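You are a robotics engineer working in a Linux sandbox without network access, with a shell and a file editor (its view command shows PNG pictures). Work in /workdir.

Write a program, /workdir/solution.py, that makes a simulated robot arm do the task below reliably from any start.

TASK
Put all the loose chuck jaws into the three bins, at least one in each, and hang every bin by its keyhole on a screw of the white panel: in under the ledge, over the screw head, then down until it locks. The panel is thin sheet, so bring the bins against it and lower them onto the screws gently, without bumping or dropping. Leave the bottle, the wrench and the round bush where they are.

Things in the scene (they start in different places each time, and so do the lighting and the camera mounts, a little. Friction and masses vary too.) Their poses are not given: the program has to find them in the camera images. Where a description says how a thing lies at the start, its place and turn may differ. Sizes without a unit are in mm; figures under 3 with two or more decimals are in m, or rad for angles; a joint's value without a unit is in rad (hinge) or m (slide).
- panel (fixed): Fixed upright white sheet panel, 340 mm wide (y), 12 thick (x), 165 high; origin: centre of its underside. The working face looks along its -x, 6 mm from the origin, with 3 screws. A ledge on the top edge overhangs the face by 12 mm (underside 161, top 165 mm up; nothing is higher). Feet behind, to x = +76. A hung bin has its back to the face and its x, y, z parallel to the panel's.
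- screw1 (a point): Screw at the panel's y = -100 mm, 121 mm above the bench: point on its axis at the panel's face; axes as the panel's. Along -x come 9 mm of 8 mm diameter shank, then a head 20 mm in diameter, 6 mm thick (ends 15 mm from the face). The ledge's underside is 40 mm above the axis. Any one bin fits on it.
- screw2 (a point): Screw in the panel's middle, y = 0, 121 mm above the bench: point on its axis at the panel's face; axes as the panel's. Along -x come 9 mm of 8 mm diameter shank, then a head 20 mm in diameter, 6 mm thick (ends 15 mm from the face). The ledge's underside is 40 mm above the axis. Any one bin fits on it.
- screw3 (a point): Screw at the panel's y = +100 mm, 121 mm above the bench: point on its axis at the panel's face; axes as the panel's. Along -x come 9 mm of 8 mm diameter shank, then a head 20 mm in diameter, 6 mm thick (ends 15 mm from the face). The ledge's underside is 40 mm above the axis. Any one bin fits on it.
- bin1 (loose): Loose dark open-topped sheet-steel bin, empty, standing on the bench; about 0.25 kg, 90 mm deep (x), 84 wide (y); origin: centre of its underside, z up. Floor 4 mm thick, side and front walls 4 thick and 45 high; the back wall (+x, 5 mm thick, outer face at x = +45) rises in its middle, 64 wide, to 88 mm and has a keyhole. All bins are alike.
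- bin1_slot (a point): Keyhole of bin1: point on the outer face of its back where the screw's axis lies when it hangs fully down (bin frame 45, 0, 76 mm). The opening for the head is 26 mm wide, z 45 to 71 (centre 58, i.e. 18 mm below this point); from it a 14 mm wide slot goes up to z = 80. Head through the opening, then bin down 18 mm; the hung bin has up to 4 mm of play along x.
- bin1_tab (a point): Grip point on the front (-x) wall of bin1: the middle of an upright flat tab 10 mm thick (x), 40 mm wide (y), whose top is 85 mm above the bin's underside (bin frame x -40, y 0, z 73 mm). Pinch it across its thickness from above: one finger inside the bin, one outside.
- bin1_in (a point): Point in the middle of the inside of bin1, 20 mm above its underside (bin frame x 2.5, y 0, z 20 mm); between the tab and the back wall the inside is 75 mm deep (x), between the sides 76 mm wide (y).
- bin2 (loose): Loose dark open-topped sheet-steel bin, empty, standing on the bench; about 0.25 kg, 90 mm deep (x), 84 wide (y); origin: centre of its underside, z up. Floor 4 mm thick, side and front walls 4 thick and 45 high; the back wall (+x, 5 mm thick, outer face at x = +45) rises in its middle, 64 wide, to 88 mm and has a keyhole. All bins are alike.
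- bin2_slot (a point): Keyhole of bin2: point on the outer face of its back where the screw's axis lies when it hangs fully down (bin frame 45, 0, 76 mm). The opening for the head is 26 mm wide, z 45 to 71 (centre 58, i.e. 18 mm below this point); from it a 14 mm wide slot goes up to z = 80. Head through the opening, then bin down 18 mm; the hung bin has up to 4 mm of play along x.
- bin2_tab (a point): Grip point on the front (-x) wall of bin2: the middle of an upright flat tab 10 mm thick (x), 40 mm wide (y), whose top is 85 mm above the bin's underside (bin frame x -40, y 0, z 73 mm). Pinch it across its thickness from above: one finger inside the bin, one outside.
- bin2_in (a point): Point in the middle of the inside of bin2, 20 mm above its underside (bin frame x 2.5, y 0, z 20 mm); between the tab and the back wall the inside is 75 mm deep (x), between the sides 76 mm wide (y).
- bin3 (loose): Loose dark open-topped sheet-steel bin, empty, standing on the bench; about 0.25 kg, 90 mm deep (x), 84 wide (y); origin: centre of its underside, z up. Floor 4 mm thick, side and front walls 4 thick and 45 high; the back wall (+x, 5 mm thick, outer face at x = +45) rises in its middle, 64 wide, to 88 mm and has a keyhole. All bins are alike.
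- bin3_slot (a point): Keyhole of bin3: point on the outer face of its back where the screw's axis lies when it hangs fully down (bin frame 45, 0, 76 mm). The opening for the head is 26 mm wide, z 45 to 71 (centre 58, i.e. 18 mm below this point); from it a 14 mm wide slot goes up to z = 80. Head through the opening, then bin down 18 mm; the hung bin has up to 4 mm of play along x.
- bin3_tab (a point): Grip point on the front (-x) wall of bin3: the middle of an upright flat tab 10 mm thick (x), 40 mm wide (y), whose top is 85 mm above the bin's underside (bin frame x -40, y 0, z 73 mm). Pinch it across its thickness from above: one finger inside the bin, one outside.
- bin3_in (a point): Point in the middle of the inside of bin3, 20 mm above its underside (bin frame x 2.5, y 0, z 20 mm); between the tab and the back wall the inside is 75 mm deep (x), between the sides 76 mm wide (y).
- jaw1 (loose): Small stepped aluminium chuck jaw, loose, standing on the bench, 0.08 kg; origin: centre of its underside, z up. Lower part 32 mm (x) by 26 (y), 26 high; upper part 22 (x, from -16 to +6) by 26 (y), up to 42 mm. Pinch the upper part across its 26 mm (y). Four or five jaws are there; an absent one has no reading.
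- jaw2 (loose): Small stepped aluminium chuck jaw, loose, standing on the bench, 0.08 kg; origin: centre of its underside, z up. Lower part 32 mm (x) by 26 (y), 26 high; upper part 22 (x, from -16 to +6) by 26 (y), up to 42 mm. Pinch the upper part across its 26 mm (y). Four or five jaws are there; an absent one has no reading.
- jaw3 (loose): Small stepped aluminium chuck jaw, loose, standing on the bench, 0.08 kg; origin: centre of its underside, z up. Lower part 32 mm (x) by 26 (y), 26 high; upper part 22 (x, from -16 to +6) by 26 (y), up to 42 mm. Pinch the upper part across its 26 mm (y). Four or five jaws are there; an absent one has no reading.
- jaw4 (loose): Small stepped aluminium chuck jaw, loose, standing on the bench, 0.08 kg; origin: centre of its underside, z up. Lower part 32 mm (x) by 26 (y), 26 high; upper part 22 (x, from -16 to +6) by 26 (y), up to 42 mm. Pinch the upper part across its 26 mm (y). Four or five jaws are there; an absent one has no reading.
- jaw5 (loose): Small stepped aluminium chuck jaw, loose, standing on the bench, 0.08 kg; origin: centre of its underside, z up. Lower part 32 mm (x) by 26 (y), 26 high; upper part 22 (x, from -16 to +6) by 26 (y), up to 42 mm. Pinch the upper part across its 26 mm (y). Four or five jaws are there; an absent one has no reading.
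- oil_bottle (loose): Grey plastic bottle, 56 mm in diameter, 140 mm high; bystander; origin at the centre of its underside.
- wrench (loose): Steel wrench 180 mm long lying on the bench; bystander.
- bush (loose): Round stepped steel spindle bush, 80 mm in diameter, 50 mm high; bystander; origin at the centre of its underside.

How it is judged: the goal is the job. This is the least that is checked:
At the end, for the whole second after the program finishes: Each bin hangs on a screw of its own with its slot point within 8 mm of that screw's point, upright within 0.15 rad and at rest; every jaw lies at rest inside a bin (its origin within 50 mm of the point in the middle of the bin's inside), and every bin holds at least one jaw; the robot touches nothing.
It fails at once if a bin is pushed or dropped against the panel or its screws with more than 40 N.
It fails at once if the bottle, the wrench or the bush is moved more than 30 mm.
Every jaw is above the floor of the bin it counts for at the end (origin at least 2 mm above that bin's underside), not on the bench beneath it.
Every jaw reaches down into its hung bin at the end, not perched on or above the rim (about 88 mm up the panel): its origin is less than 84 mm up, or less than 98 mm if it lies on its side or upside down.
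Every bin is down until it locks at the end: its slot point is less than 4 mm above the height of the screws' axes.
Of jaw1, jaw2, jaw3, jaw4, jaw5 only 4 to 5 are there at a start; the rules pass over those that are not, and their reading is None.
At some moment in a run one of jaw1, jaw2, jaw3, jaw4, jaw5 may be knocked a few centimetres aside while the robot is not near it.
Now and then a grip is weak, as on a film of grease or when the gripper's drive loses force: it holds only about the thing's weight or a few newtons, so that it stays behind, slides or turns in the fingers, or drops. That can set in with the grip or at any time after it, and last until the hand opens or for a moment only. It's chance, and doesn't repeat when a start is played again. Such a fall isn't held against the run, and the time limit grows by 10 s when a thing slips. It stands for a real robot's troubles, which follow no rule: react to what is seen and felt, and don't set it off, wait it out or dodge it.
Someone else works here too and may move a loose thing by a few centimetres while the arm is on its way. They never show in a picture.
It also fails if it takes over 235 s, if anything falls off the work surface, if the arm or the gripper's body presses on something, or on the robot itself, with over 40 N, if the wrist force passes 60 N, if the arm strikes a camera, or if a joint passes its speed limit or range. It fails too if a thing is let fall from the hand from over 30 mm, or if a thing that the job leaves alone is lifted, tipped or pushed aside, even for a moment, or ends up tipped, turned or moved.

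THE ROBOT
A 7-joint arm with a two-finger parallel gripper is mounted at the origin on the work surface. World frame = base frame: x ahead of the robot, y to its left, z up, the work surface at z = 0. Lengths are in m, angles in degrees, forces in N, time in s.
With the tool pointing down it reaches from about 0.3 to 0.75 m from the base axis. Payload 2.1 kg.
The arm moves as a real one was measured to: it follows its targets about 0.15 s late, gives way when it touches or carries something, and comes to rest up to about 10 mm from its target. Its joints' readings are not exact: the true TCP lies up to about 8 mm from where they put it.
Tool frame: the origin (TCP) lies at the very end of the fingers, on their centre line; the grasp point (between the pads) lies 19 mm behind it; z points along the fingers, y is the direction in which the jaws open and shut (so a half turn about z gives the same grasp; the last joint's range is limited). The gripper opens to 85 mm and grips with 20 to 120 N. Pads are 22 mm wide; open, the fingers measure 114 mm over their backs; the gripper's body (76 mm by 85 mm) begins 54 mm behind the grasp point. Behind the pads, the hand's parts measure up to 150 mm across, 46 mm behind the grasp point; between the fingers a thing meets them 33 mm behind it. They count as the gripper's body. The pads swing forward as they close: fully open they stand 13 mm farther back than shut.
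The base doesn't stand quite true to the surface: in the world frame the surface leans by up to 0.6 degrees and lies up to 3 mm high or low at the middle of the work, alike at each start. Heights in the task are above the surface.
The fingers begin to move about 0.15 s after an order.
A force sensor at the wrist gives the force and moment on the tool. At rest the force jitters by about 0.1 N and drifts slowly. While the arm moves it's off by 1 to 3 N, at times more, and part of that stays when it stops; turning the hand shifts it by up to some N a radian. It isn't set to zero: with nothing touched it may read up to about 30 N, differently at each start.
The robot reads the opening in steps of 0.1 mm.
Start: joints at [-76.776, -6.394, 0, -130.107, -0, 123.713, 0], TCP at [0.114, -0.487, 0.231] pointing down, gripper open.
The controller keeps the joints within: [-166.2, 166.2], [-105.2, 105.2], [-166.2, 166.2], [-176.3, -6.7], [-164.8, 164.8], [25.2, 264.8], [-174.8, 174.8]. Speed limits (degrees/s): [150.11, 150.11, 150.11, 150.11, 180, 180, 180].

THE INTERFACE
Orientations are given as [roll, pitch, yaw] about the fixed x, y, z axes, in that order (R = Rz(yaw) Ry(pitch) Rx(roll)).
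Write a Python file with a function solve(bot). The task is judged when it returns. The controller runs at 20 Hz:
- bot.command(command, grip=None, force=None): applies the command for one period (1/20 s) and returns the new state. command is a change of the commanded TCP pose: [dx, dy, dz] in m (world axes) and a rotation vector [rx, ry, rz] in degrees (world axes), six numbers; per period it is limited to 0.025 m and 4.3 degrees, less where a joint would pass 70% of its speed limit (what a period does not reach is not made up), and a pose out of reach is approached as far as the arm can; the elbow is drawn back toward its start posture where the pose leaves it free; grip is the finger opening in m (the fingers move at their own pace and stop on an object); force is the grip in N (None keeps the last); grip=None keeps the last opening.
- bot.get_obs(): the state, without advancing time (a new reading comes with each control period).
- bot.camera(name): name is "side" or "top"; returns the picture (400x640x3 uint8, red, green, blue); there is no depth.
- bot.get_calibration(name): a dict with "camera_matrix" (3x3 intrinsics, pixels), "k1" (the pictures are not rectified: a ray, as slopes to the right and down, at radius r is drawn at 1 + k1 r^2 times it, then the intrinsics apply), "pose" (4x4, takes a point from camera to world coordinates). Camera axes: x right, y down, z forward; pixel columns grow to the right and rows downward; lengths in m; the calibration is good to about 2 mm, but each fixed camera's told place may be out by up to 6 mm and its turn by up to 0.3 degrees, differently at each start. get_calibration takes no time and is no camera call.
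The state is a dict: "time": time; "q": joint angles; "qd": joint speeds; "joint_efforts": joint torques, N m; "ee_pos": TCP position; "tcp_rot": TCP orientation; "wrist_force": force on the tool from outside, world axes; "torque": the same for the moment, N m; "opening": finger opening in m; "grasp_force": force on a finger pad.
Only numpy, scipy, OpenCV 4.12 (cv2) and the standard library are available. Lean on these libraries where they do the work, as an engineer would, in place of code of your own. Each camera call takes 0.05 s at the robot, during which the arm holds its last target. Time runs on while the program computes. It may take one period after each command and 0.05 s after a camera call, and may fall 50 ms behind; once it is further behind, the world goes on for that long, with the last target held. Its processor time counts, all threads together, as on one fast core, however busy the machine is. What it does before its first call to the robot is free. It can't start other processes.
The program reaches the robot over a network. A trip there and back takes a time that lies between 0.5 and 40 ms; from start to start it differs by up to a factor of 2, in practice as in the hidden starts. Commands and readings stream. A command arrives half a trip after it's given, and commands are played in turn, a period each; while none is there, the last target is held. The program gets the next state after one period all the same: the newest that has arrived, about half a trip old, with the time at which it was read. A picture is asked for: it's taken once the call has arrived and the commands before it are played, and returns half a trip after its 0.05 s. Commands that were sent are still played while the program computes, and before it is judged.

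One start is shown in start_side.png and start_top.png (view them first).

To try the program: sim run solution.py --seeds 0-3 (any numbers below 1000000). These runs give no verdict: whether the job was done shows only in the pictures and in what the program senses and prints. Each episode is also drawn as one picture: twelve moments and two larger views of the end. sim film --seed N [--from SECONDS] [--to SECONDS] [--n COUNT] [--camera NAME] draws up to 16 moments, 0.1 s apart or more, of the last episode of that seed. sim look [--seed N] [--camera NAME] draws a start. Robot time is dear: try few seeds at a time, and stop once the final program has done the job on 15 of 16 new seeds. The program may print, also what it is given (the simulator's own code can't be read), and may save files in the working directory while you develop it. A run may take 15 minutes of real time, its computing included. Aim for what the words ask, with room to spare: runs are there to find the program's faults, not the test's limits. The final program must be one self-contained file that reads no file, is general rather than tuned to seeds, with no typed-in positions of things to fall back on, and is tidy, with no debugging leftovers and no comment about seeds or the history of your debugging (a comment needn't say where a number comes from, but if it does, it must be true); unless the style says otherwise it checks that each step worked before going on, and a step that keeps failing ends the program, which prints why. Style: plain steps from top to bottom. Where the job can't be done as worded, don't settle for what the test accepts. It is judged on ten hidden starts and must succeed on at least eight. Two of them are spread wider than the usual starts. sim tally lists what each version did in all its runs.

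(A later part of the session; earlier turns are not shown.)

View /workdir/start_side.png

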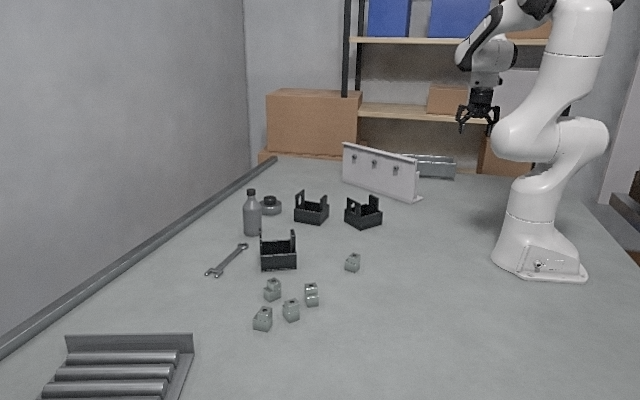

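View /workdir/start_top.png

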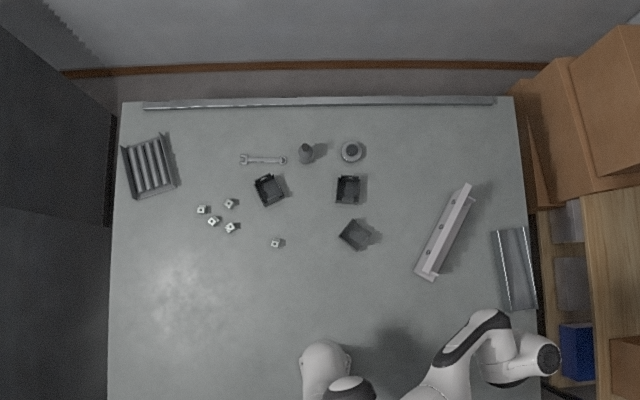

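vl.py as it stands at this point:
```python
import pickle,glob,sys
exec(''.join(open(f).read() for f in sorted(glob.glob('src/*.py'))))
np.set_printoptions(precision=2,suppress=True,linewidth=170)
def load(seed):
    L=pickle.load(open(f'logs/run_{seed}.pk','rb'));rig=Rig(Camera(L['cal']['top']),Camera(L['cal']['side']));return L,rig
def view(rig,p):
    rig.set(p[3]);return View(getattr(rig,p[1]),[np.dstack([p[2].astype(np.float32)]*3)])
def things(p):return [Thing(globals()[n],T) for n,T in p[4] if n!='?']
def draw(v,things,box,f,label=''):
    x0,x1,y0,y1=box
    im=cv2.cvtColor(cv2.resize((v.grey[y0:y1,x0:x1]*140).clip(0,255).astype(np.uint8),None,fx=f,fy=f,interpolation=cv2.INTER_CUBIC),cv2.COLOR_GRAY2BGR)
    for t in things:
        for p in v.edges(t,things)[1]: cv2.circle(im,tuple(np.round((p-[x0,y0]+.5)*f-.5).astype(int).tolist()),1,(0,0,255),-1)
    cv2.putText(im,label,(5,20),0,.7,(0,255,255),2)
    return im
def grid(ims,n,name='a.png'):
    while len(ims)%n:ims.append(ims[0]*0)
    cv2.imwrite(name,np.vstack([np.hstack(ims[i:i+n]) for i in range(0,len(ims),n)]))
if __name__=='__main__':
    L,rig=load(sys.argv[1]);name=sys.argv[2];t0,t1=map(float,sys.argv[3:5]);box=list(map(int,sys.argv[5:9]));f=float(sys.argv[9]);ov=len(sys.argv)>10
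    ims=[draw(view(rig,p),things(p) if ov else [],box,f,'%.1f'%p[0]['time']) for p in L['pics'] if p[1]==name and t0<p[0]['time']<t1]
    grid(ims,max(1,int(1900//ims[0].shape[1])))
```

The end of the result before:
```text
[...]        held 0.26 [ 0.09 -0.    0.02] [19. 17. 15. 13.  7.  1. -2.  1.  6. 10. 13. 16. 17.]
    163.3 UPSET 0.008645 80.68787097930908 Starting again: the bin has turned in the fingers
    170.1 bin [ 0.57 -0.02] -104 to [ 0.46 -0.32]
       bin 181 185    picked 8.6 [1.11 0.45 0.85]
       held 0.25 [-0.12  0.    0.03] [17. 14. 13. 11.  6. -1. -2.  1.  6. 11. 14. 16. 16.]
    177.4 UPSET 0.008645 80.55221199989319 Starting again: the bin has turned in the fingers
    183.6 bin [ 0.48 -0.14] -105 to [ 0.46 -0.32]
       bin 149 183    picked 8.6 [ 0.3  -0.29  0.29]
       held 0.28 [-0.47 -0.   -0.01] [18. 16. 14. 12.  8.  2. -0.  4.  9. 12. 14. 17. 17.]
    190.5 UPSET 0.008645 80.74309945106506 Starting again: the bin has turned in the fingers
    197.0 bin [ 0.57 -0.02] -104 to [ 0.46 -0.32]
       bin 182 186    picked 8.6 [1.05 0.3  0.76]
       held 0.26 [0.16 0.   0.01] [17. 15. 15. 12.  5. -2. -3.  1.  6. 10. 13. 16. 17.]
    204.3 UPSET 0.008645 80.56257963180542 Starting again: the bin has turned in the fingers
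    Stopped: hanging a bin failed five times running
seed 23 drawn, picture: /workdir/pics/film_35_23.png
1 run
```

```bash
cd /workdir; export OMP_NUM_THREADS=1; cat > t12.py <<'E'
from vl import *
s=sys.argv[1];L,rig=load(s);P=L['pics'];ims=[]
for t in sys.argv[2:]:
    i=min((i for i,p in enumerate(P) if p[1]=='top'),key=lambda i:abs(P[i][0]['time']-float(t)))
    th=things(P[min(i+2,len(P)-1)])
    for p,box,f in((P[i],(240,440,110,260),4.5),(P[i+1],(220,420,120,270),4.5)):
        v=view(rig,p);c=np.round(v.camera.project(np.mean([t.T[:3,3] for t in th if t.shape is BIN],0)+[0,0,.04])).astype(int)
        ims.append(draw(v,th,(c[0]-100,c[0]+100,c[1]-75,c[1]+75),f,t))
grid(ims,2)
E
python t12.py 21 0 118
```

View /workdir/a.png

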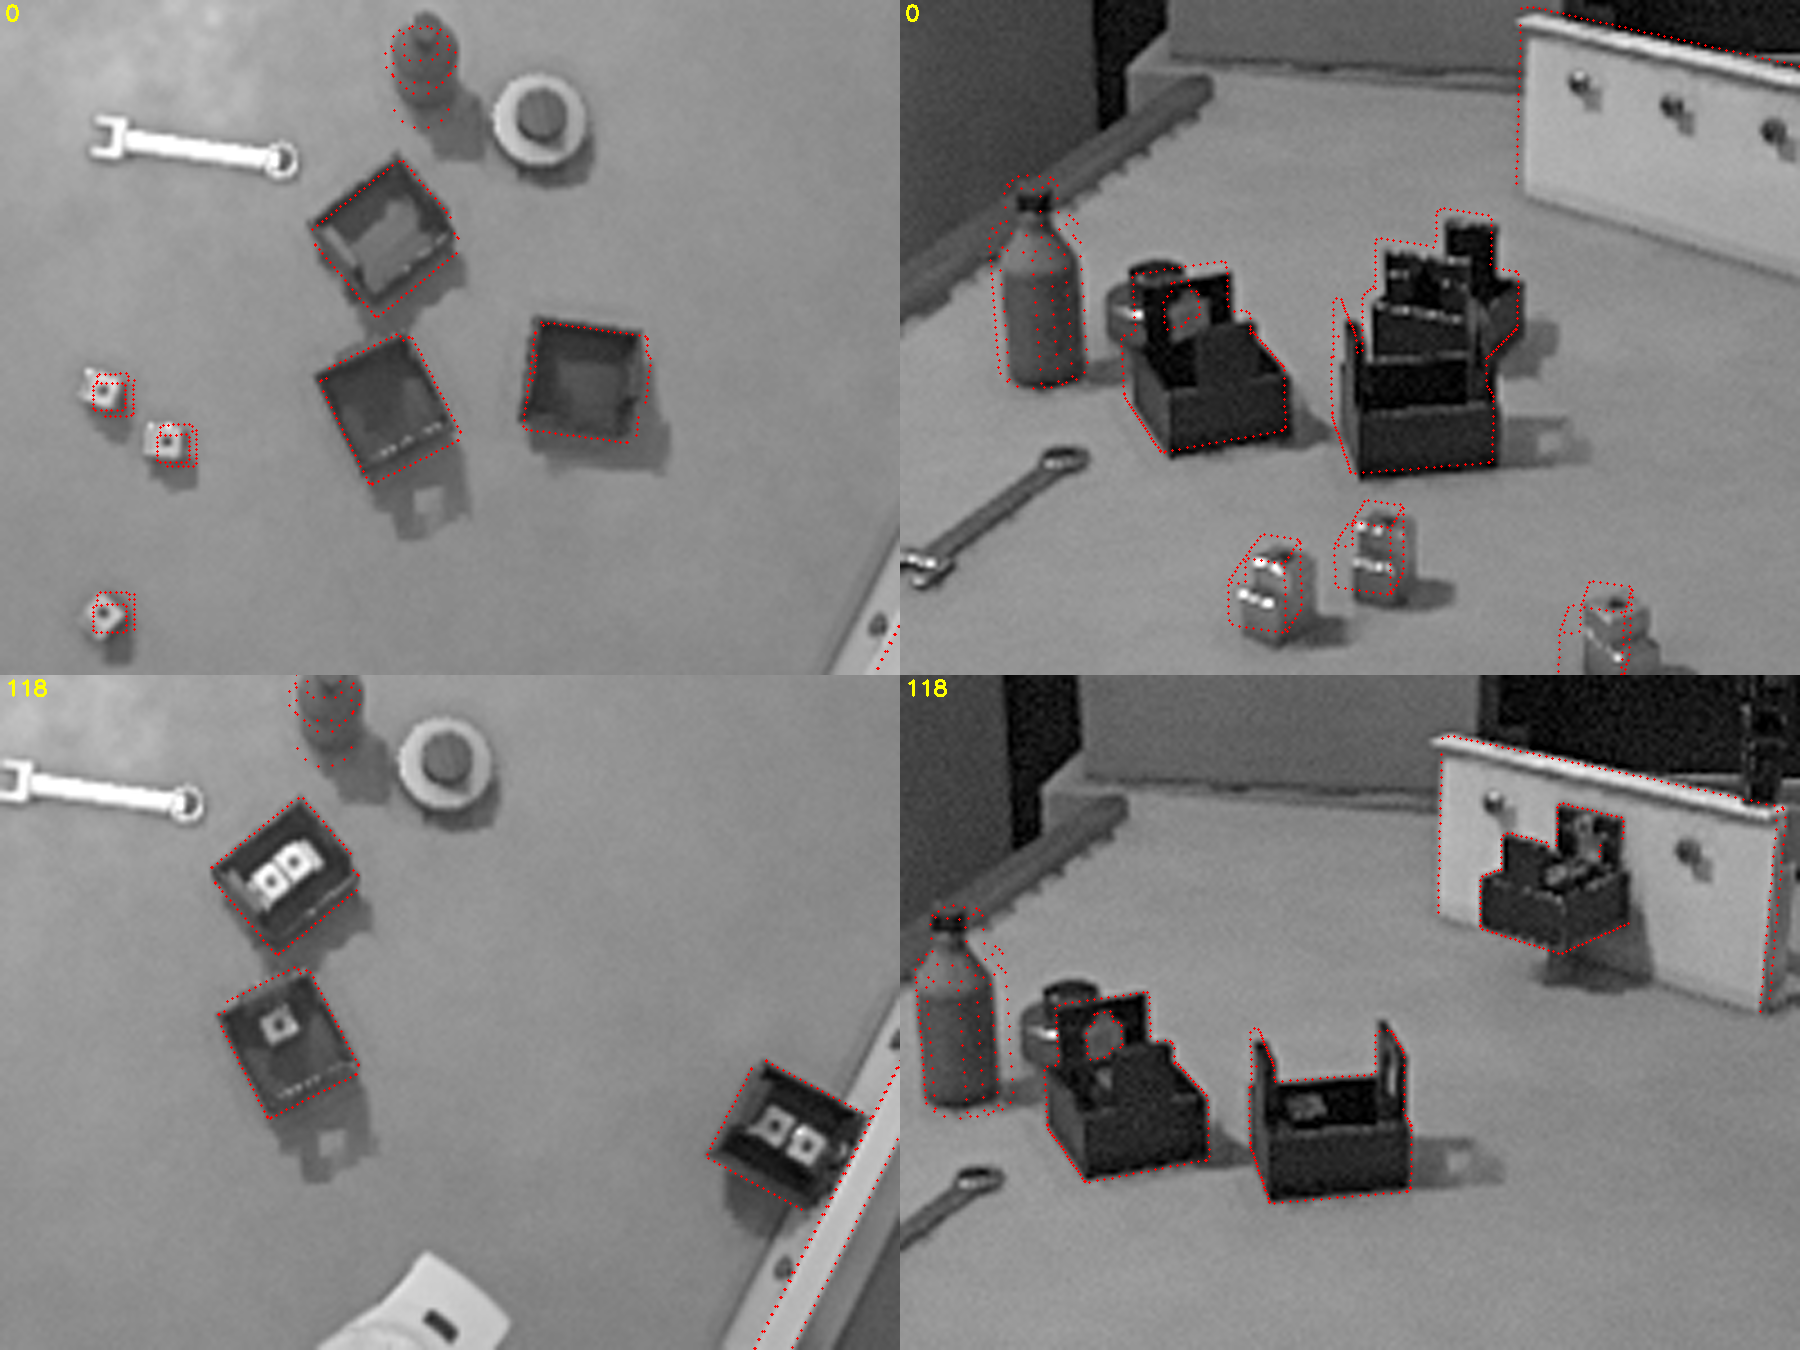

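```bash
cd /workdir; export OMP_NUM_THREADS=1; cat > t13.py <<'E'
from vl import *
# seed t x y half zoom
s=sys.argv[1];L,rig=load(s);P=L['pics'];ims=[]
for a in sys.argv[2:]:
    t,x,y,h=map(float,a.split(','));h=int(h)
    i=min((i for i,p in enumerate(P) if p[1]=='top'),key=lambda i:abs(P[i][0]['time']-t))
    th=things(P[min(i+2,len(P)-1)])
    for p in (P[i],P[i+1]):
        v=view(rig,p);c=np.round(v.camera.project([x,y,.03])).astype(int)
        for o in ([],th):ims.append(draw(v,o,(c[0]-h,c[0]+h,c[1]-h,c[1]+h),450/2/h,str(t)))
grid(ims,4)
E
python t13.py 22 52,.54,.36,15 109,.54,.36,15 124,.72,.12,45
```

View /workdir/a.png

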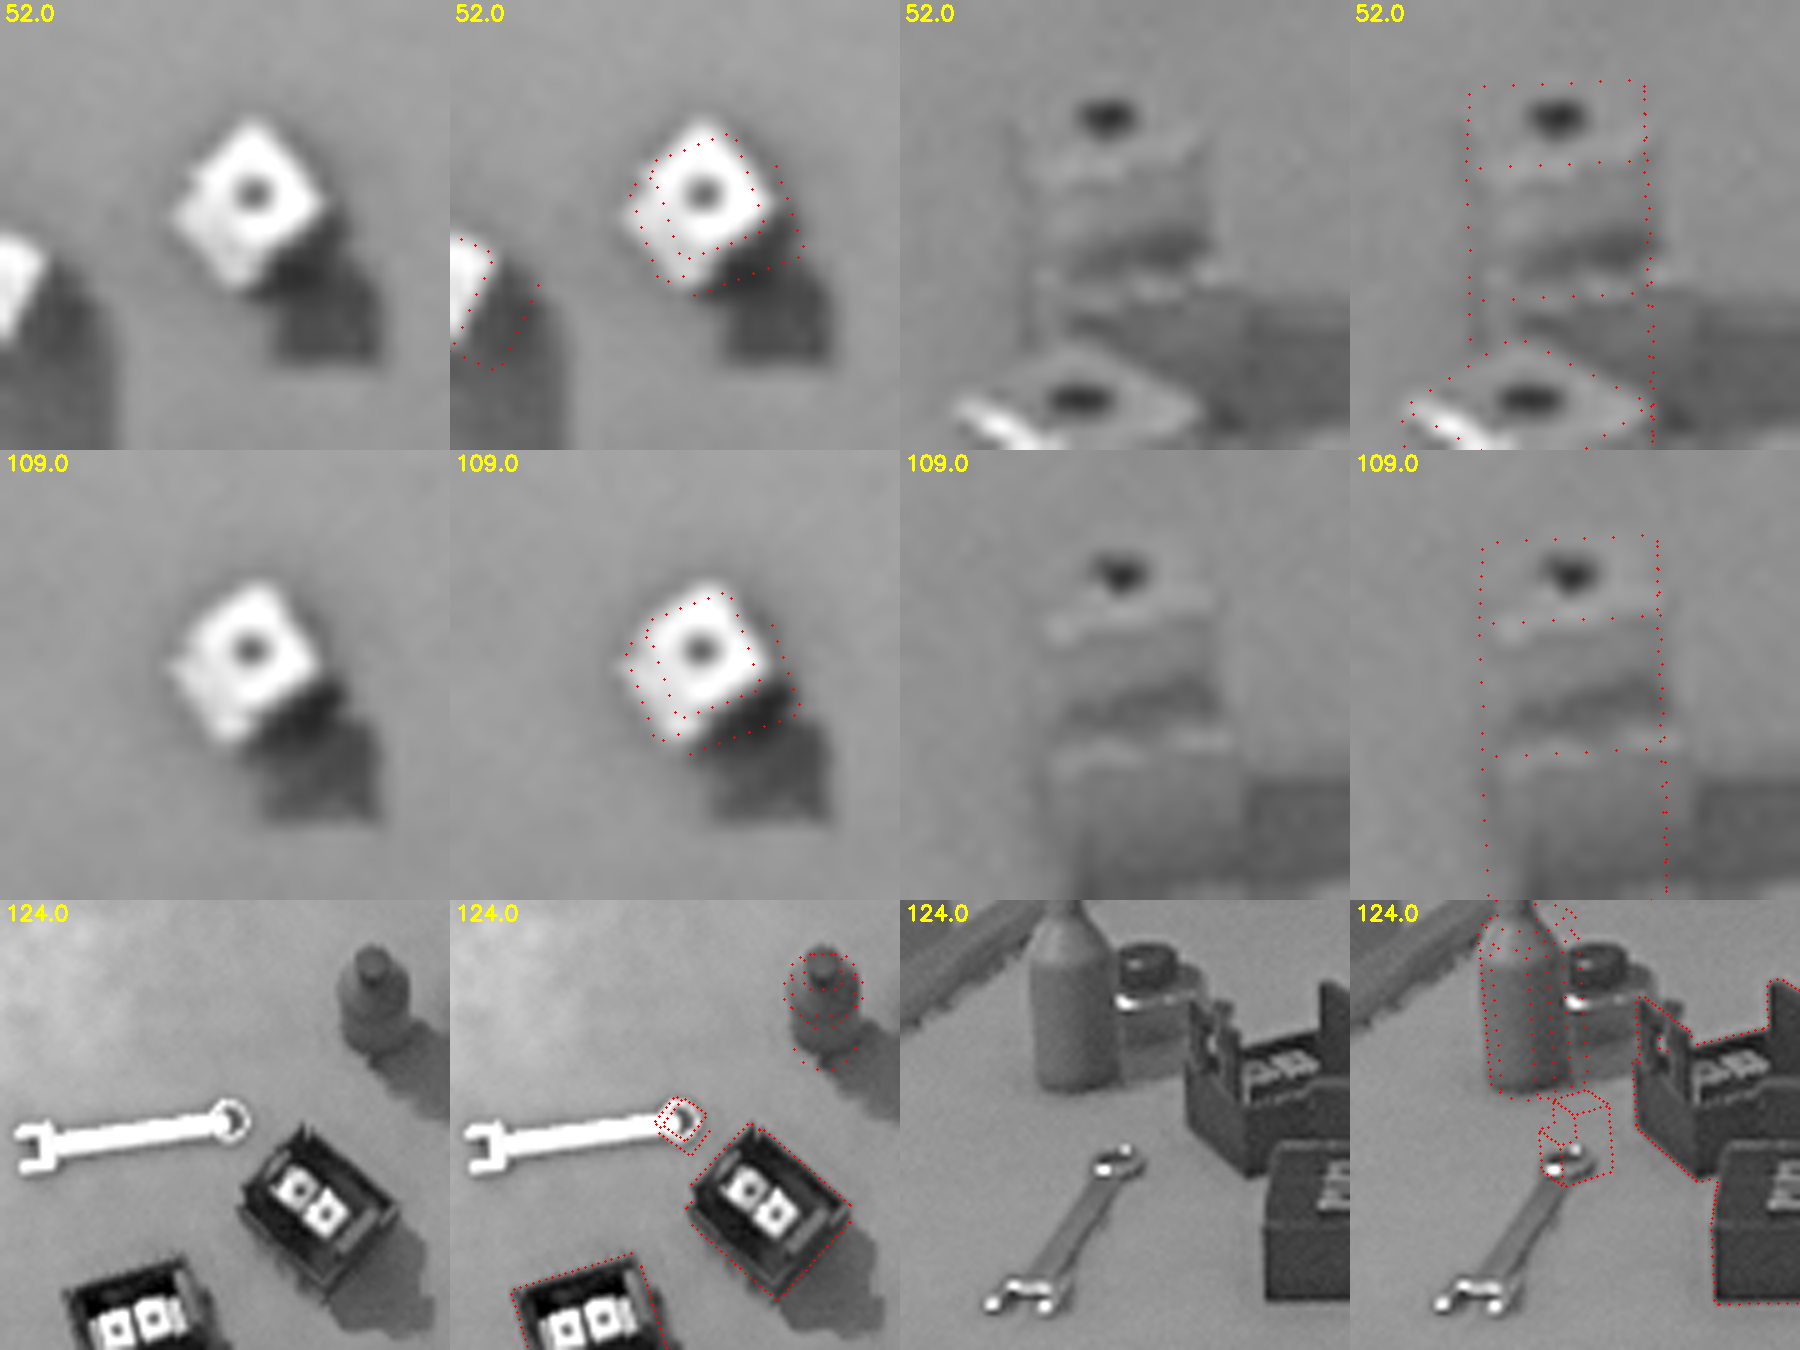

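```bash
cd /workdir; export OMP_NUM_THREADS=1; cat > t14.py <<'E'
from vl import *
def fourier(top,hole):
    st=np.arange(-24,24.1,1.0)*MM
    x,y=np.meshgrid(st,st,indexing='ij')
    patch=sample(top.grey,top.camera.project(hole+np.dstack([x,y,0*x])))
    gx,gy=np.gradient(blur(patch,1))
    r=np.hypot(x,y);w=np.exp(-.5*((r-.013)/.004)**2)*(r>.007)
    g=gx+1j*gy
    z=(w*g**4/(np.abs(g)**2+1e-9)).sum()
    return np.angle(z)/4,abs(z)/(w*abs(g)**2).sum(),patch
ims=[]
for s in sys.argv[1:]:
    L,rig=load(s);P=L['pics']
    i=[i for i,p in enumerate(P) if p[1]=='top'][1]
    top,side=view(rig,P[i]),view(rig,P[i+1]);th=things(P[i+2])
    for j in th:
        if j.shape is not JAW:continue
        hole=apply(j.T,JAW_HOLE);o=[t for t in th if t is not j]
        y0=yaw_of(j.T);yt=yaw_of(turn_jaw([top],hole,o).T);ys=yaw_of(turn_jaw([side],hole,o).T);yf,q,patch=fourier(top,hole)
        m=lambda a:round((a/DEG+45)%90-45)
        print(s,hole[:2],round(y0/DEG),'top',round(wrap(yt-y0)/DEG),'side',round(wrap(ys-y0)/DEG),'four',m(yf-y0),round(q,2))
        im=cv2.cvtColor(cv2.resize((patch*130).clip(0,255).astype(np.uint8),None,fx=4,fy=4,interpolation=cv2.INTER_CUBIC),cv2.COLOR_GRAY2BGR)
        for yy,col in((y0,(0,0,255)),(y0+m(yf-y0)*DEG,(0,255,0))):
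            pts=apply(pose(yaw=yy),np.array([[-11,-13,0],[11,-13,0],[21,-13,0],[21,13,0],[11,13,0],[-11,13,0]]))[:,1::-1]*4+97.5
            for p in pts:cv2.circle(im,tuple(np.round(p).astype(int).tolist()),2,col,-1)
        cv2.putText(im,f'{s} {m(yf-y0)}',(3,14),0,.5,(0,255,255),1);ims.append(im)
grid(ims,10)
E
python t14.py 0 2 3 5 6 7 8 9 20 21 22 23
```

View /workdir/a.png

```text
0 [0.32 0.38] 133 top -9 side 4 four 4 0.67
0 [0.42 0.19] 107 top 3 side 10 four 2 0.63
0 [0.46 0.42] 63 top 0 side -3 four -4 0.63
0 [0.6  0.35] -173 top 3 side -4 four 4 0.63
2 [0.4  0.25] -130 top 0 side -3 four -3 0.68
2 [0.44 0.32] -150 top 3 side 0 four 1 0.5
2 [0.48 0.36] 33 top 4 side -3 four -3 0.5
2 [0.57 0.42] 103 top -13 side 0 four -8 0.46
3 [0.46 0.37] -3 top 0 side 0 four 4 0.59
3 [0.5  0.19] -160 top -163 side 0 four 1 0.34
3 [0.53 0.31] -7 top -6 side 0 four -5 0.65
3 [0.6 0.3] 3 top 7 side -3 four -4 0.6
3 [0.6 0.4] -97 top 171 side 0 four 2 0.58
5 [0.44 0.2 ] 176 top -3 side -9 four 1 0.74
5 [0.49 0.33] 87 top -1 side 3 four 2 0.72
5 [0.55 0.4 ] -124 top -180 side 1 four 0 0.34
5 [0.62 0.28] -30 top 84 side 3 four 4 0.25
6 [0.39 0.33] -110 top 3 side -3 four 2 0.53
6 [0.52 0.37] 137 top -83 side 0 four -7 0.52
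6 [0.52 0.33] 117 top -4 side 169 four 3 0.34
6 [0.64 0.27] 133 top 0 side 4 four 0 0.54
7 [0.41 0.32] -163 top -3 side 0 four -1 0.71
7 [0.44 0.23] -140 top 7 side 0 four 1 0.58
7 [0.49 0.46] 93 top -6 side 0 four 2 0.77
7 [0.54 0.33] 137 top -84 side 0 four -2 0.56
7 [0.58 0.29] -110 top 3 side -14 four 5 0.49
8 [0.36 0.43] 14 top 2 side 82 four 4 0.29
8 [0.41 0.33] 166 top 0 side 4 four 9 0.4
8 [0.5  0.24] 7 top 0 side 3 four -3 0.65
8 [0.62 0.32] 103 top -49 side 7 four -5 0.21
8 [0.67 0.26] -57 top -3 side 94 four 13 0.34
9 [0.45 0.33] 0 top -10 side 0 four 1 0.7
9 [0.47 0.26] 117 top -43 side 0 four -6 0.36
9 [0.52 0.15] 60 top 3 side -3 four 1 0.32
9 [0.58 0.4 ] 67 top 0 side 3 four -13 0.22
9 [0.63 0.32] -14 top 91 side 0 four 14 0.13
20 [0.48 0.41] 134 top 6 side -1 four -2 0.58
20 [0.58 0.3 ] -6 top 0 side 0 four 5 0.57
20 [0.49 0.25] 94 top 0 side 16 four 5 0.66
20 [0.37 0.24] 120 top -3 side 3 four 3 0.54
21 [0.54 0.28] 70 top 0 side 6 four 1 0.51
21 [0.36 0.28] 133 top -3 side 0 four 2 0.72
21 [0.5  0.23] 83 top -6 side 0 four 2 0.48
21 [0.51 0.43] 74 top 0 side -1 four 1 0.58
21 [0.39 0.42] -43 top -1 side 0 four -2 0.64
22 [0.55 0.35] 110 top -60 side 0 four 20 0.65
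22 [0.47 0.28] 107 top 3 side 0 four 8 0.64
22 [0.45 0.38] 137 top -74 side -1 four -4 0.69
22 [0.53 0.42] 67 top 0 side 0 four -4 0.65
22 [0.32 0.36] 167 top 3 side 0 four 1 0.46
23 [0.47 0.41] 7 top -7 side 3 four -2 0.63
23 [0.52 0.21] 110 top -7 side 0 four -8 0.61
23 [0.54 0.4 ] 40 top 7 side -3 four 3 0.61
23 [0.33 0.31] 173 top -93 side 0 four -6 0.62
```

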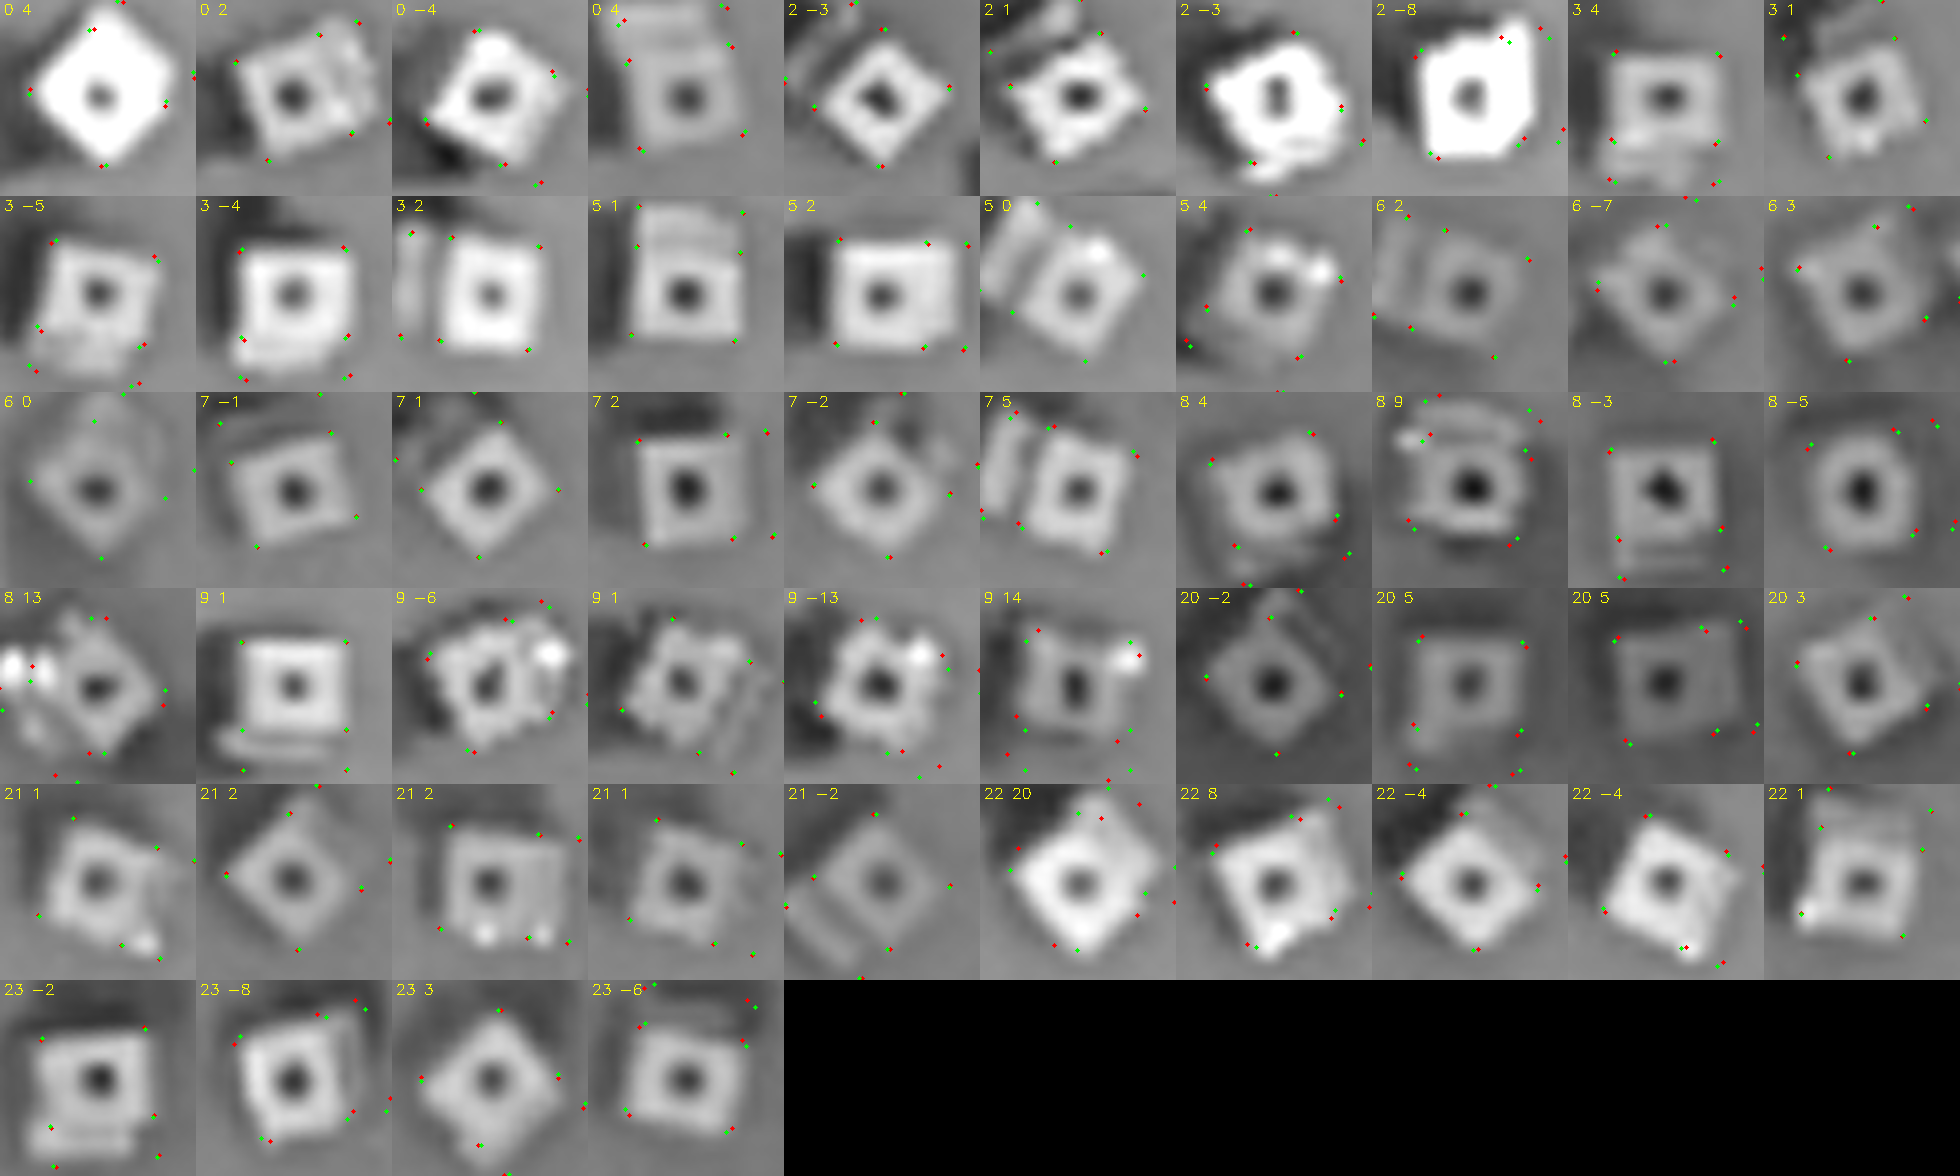

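```bash
cd /workdir; export OMP_NUM_THREADS=1; cat > t15.py <<'E'
from vl import *
def handle(top,holes):
    out=ring(1,48);across=out[:,[1,0,2]]*[-1,1,0]
    line=holes[:,None,None]+out[:,None]*(np.arange(25,101,5)*MM)[:,None]
    mid,l,r=(sample(top.grey,top.camera.project(line+k*0.016*across[:,None]).reshape(len(holes),-1,2)).reshape(line.shape[:3]) for k in (0,1,-1))
    return np.percentile(np.log(mid/np.maximum(l,r)),15,axis=2).max(1)
T=[];W=[]
def one(s,t,top,side):
    grid_=bench_grid(JAW_HOLE[2], 2 * MM)
    depth = sample(blur(top.grey, 1.75) - blur(top.grey, 0.75), top.camera.project(grid_))
    m=(depth > 0.02) & (depth == cv2.dilate(depth, np.ones((7, 7))))
    holes = grid_[m]
    middle = sample(top.grey, top.camera.project(holes))
    face = sample(top.grey, top.camera.project(holes[:, None] + ring(8.5 * MM)))
    around = sample(top.grey, top.camera.project(holes[:, None] + ring(30 * MM)))
    contrast = (np.sort(face, 1)[:, 1] - middle) / face.mean(1)
    lighter = face.mean(1) / np.median(around, 1)
    k=(contrast>.25)&(lighter>1)&(np.hypot(holes[:,0],holes[:,1])<.82)&(holes[:,0]>.29)&(np.median(around,1)>.6)
    if not k.any():return
    for h,c,l,hd in zip(holes[k],contrast[k],lighter[k],handle(top,holes[k])):
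        hh=top.camera.at_height(top.dark_spot(top.camera.project(h), 1)[0], JAW_HOLE[2])[0]
        px=side.camera.project(hh);p,cs=side.dark_spot(px,3.5)
        rg=sample(side.grey,side.camera.project(hh+ring(9*MM))-px+p);mid=sample(side.grey,p[None])[0]
        T.append((int(s),t,h[0],h[1],c,l,hd,cs,np.linalg.norm(p-px),(np.sort(rg)[2]-mid)/rg.mean()))
for s in sys.argv[1:]:
    L,rig=load(s);P=L['pics']
    for i,p in enumerate(P):
        if p[1]=='top' and i>0:one(s,p[0]['time'],view(rig,p),view(rig,P[i+1]))
T=np.array(T);np.save('T.npy',T)
seen=[]
for r in T:
    if (r[4]<.42 or r[5]<1.1 or r[6]>0 or r[8]>1.5 or r[9]<.25):
        key=(r[0],round(r[2]/.02),round(r[3]/.02))
        if seen.count(key)<2:print(r)
        seen.append(key)
print(len(T))
E
python t15.py 0 2 3 5 6 7 8 9 20 21 22 23
```

```bash
cd /workdir; export OMP_NUM_THREADS=1; cat > t16.py <<'E'
from vl import *
s=sys.argv[1];L,rig=load(s);P=L['pics'];ims=[]
for t in sys.argv[2:]:
    p=min((p for p in P if p[1]=='side'),key=lambda p:abs(p[0]['time']-float(t)))
    v=view(rig,p);hand=rig.tcp(np.array(p[0]['q'])*DEG);th=things(p)
    panel=[t for t in th if t.shape is PANEL][0]
    g=min((TAB_GRIP,TAB_GRIP@HALF_TURN),key=lambda g:abs(wrap(yaw_of(hand@np.linalg.inv(g))-yaw_of(panel.T))))
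    b=Thing(BIN,hand@np.linalg.inv(g));c=np.round(v.camera.project(b.T[:3,3]+[0,0,.05])).astype(int)
    im=draw(v,[],(c[0]-50,c[0]+50,c[1]-45,c[1]+35),6,t)
    for q in v.edges(b,th+[Thing(hand_shape(9),hand)])[1]:cv2.circle(im,tuple(np.round((q-[c[0]-50,c[1]-45]+.5)*6-.5).astype(int).tolist()),1,(0,0,255),-1)
    ims.append(im)
grid(ims,3)
E
python t16.py 23 104 120.3 132 150.4 163.2 204
```

View /workdir/a.png

```text
[ 2.   34.81  0.59  0.41  0.37  1.8  -0.01  0.4   0.48  0.79]
[ 2.   46.15  0.3  -0.08  0.39  1.03 -0.01  0.01  3.87  0.02]
[ 2.   46.15  0.32  0.03  0.26  1.06 -0.02  0.01  3.33  0.01]
[ 2.   46.15  0.42  0.33  0.38  1.37 -0.01  0.15  4.26  0.4 ]
[ 2.   46.15  0.43  0.32  0.32  1.58 -0.01  0.01  2.6   0.01]
[ 2.   46.15  0.59  0.42  0.31  1.82 -0.01  0.42  0.61  0.83]
[ 2.   61.47  0.41  0.35  0.4   1.67 -0.01  0.36  0.22  0.96]
[ 2.   61.47  0.42  0.34  0.26  1.14 -0.    0.32  4.62  0.79]
[ 2.   61.47  0.59  0.42  0.32  1.82 -0.02  0.41  0.6   0.82]
[  2.   142.67   0.76   0.26   0.27   1.01   0.02   0.01   4.91  -0.09]
[ 3.   21.57  0.75  0.21  0.32  1.01  0.08  0.05  4.9  -0.13]
[ 3.   37.87  0.75  0.21  0.31  1.    0.06  0.05  4.9  -0.1 ]
[ 3.   69.68  0.6   0.4   0.4   1.6  -0.01  0.4   0.39  0.7 ]
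[ 5.   66.11  0.37 -0.27  0.29  1.   -0.02  0.11  3.73  0.09]
[  5.   141.83   0.37  -0.27   0.27   1.01  -0.02   0.22   4.3    0.26]
[ 6.   52.28  0.63 -0.23  0.25  1.13 -0.01  0.26  2.02 -0.04]
[ 6.   82.63  0.63 -0.23  0.28  1.15 -0.01  0.23  1.79  0.12]
[ 7.   21.32  0.31  0.03  0.5   1.03  0.1   0.01  4.15  0.01]
[ 8.   29.14  0.43 -0.37  0.33  1.03 -0.01  0.    3.87 -0.  ]
[ 8.   29.14  0.8  -0.06  0.29  1.23 -0.05  0.07  4.51 -0.05]
[ 8.   44.83  0.29 -0.06  0.27  1.12 -0.    0.01  3.12  0.01]
[ 8.   44.83  0.43 -0.37  0.33  1.04 -0.01  0.    3.37  0.  ]
[ 8.   88.45  0.33  0.04  0.26  1.03 -0.01  0.06  4.78 -0.1 ]
[  8.   113.98   0.8   -0.06   0.26   1.23  -0.05   0.06   4.47  -0.06]
[  8.   142.42   0.33  -0.02   0.26   1.04  -0.01   0.01   3.24   0.01]
[  8.   161.12   0.32  -0.01   0.28   1.13    nan   0.01   1.07   0.  ]
[ 9.   20.24  0.52  0.15  0.56  1.3  -0.01  0.19  4.1   0.13]
[ 9.   20.24  0.77  0.16  0.26  1.01 -0.01  0.01  1.38  0.01]
[ 9.   36.02  0.33 -0.06  0.26  1.1  -0.01  0.01  4.3   0.01]
[ 9.   36.02  0.52  0.15  0.55  1.3  -0.01  0.19  4.06  0.16]
[ 9.   36.02  0.58  0.37  0.39  1.32 -0.01  0.27  0.09  0.58]
[ 9.   36.02  0.59  0.38  0.62  1.06 -0.01  0.18  3.21  0.37]
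[ 9.   36.02  0.77  0.16  0.26  1.   -0.01  0.01  4.2   0.02]
[ 9.   46.46  0.58  0.37  0.4   1.33 -0.01  0.26  0.05  0.59]
[ 9.   46.46  0.59  0.38  0.61  1.05 -0.01  0.19  3.27  0.39]
[ 9.   74.47  0.34 -0.03  0.36  1.13 -0.01  0.01  4.16  0.01]
[ 9.   90.73  0.77  0.16  0.27  1.02 -0.01  0.01  3.3  -0.02]
[ 9.   93.29  0.77  0.16  0.28  1.02 -0.01  0.01  3.56  0.01]
[20.   82.14  0.76  0.09  0.27  1.03  0.16  0.14  4.04  0.08]
[21.   23.77  0.39  0.42  0.4   1.25 -0.01  0.38  0.49  0.83]
[21.   68.11  0.66  0.07  0.47  2.76 -0.02  0.03  3.63 -0.19]
[21.   99.76  0.73  0.13  0.27  1.27  0.51  0.01  4.28  0.  ]
[ 21.   118.33   0.73   0.13   0.28   1.26   0.51   0.02   4.94  -0.18]
[ 21.   139.97   0.31   0.01   0.3    1.01  -0.01   0.01   2.73   0.03]
[22.   21.97  0.32  0.02  0.38  1.04 -0.01  0.01  3.46 -0.01]
[22.   21.97  0.69  0.09  0.28  1.16  0.    0.11  3.7   0.07]
[22.   36.76  0.3   0.05  0.42  1.07   nan  0.01  4.64  0.02]
[22.   36.76  0.69  0.09  0.29  1.15 -0.    0.11  2.73  0.06]
[22.   60.87  0.72  0.11  0.35  1.2   0.58  0.08  3.95 -0.06]
[22.   69.19  0.71  0.26  0.25  1.29  0.53  0.04  4.44  0.02]
[22.   69.19  0.72  0.11  0.35  1.2   0.59  0.09  3.98 -0.06]
[ 22.   100.4    0.31   0.02   0.39   1.07   0.3    0.01   3.67   0.01]
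[ 22.   100.4    0.31  -0.01   0.5    1.03  -0.01   0.01   0.68   0.02]
[ 22.   109.08   0.31   0.04   0.5    1.02    nan   0.01   1.58   0.03]
[23.   22.27  0.52  0.21  0.68  1.7  -0.01  0.23  3.5   0.14]
[23.   22.27  0.74 -0.09  0.32  1.17 -0.02  0.17  1.96 -0.03]
[23.   27.65  0.52  0.21  0.66  1.7  -0.01  0.23  3.36  0.14]
[23.   27.65  0.74 -0.09  0.25  1.24 -0.02  0.18  1.84  0.26]
[23.   69.01  0.44  0.06  0.64  1.62 -0.01  0.2   4.59  0.14]
[ 23.   113.32   0.58  -0.29   0.48   3.14  -0.04   0.13   3.94   0.11]
[ 23.   125.51   0.58  -0.29   0.48   3.16  -0.05   0.13   3.95   0.1 ]
[ 23.   125.51   0.73  -0.12   0.27   1.12  -0.02   0.19   1.62   0.12]
[ 23.   170.26   0.73  -0.12   0.26   1.14  -0.02   0.19   1.66   0.11]
269
/workdir/t15.py:6: RuntimeWarning: invalid value encountered in log
  return np.percentile(np.log(mid/np.maximum(l,r)),15,axis=2).max(1)
/workdir/t15.py:6: RuntimeWarning: divide by zero encountered in log
  return np.percentile(np.log(mid/np.maximum(l,r)),15,axis=2).max(1)
```

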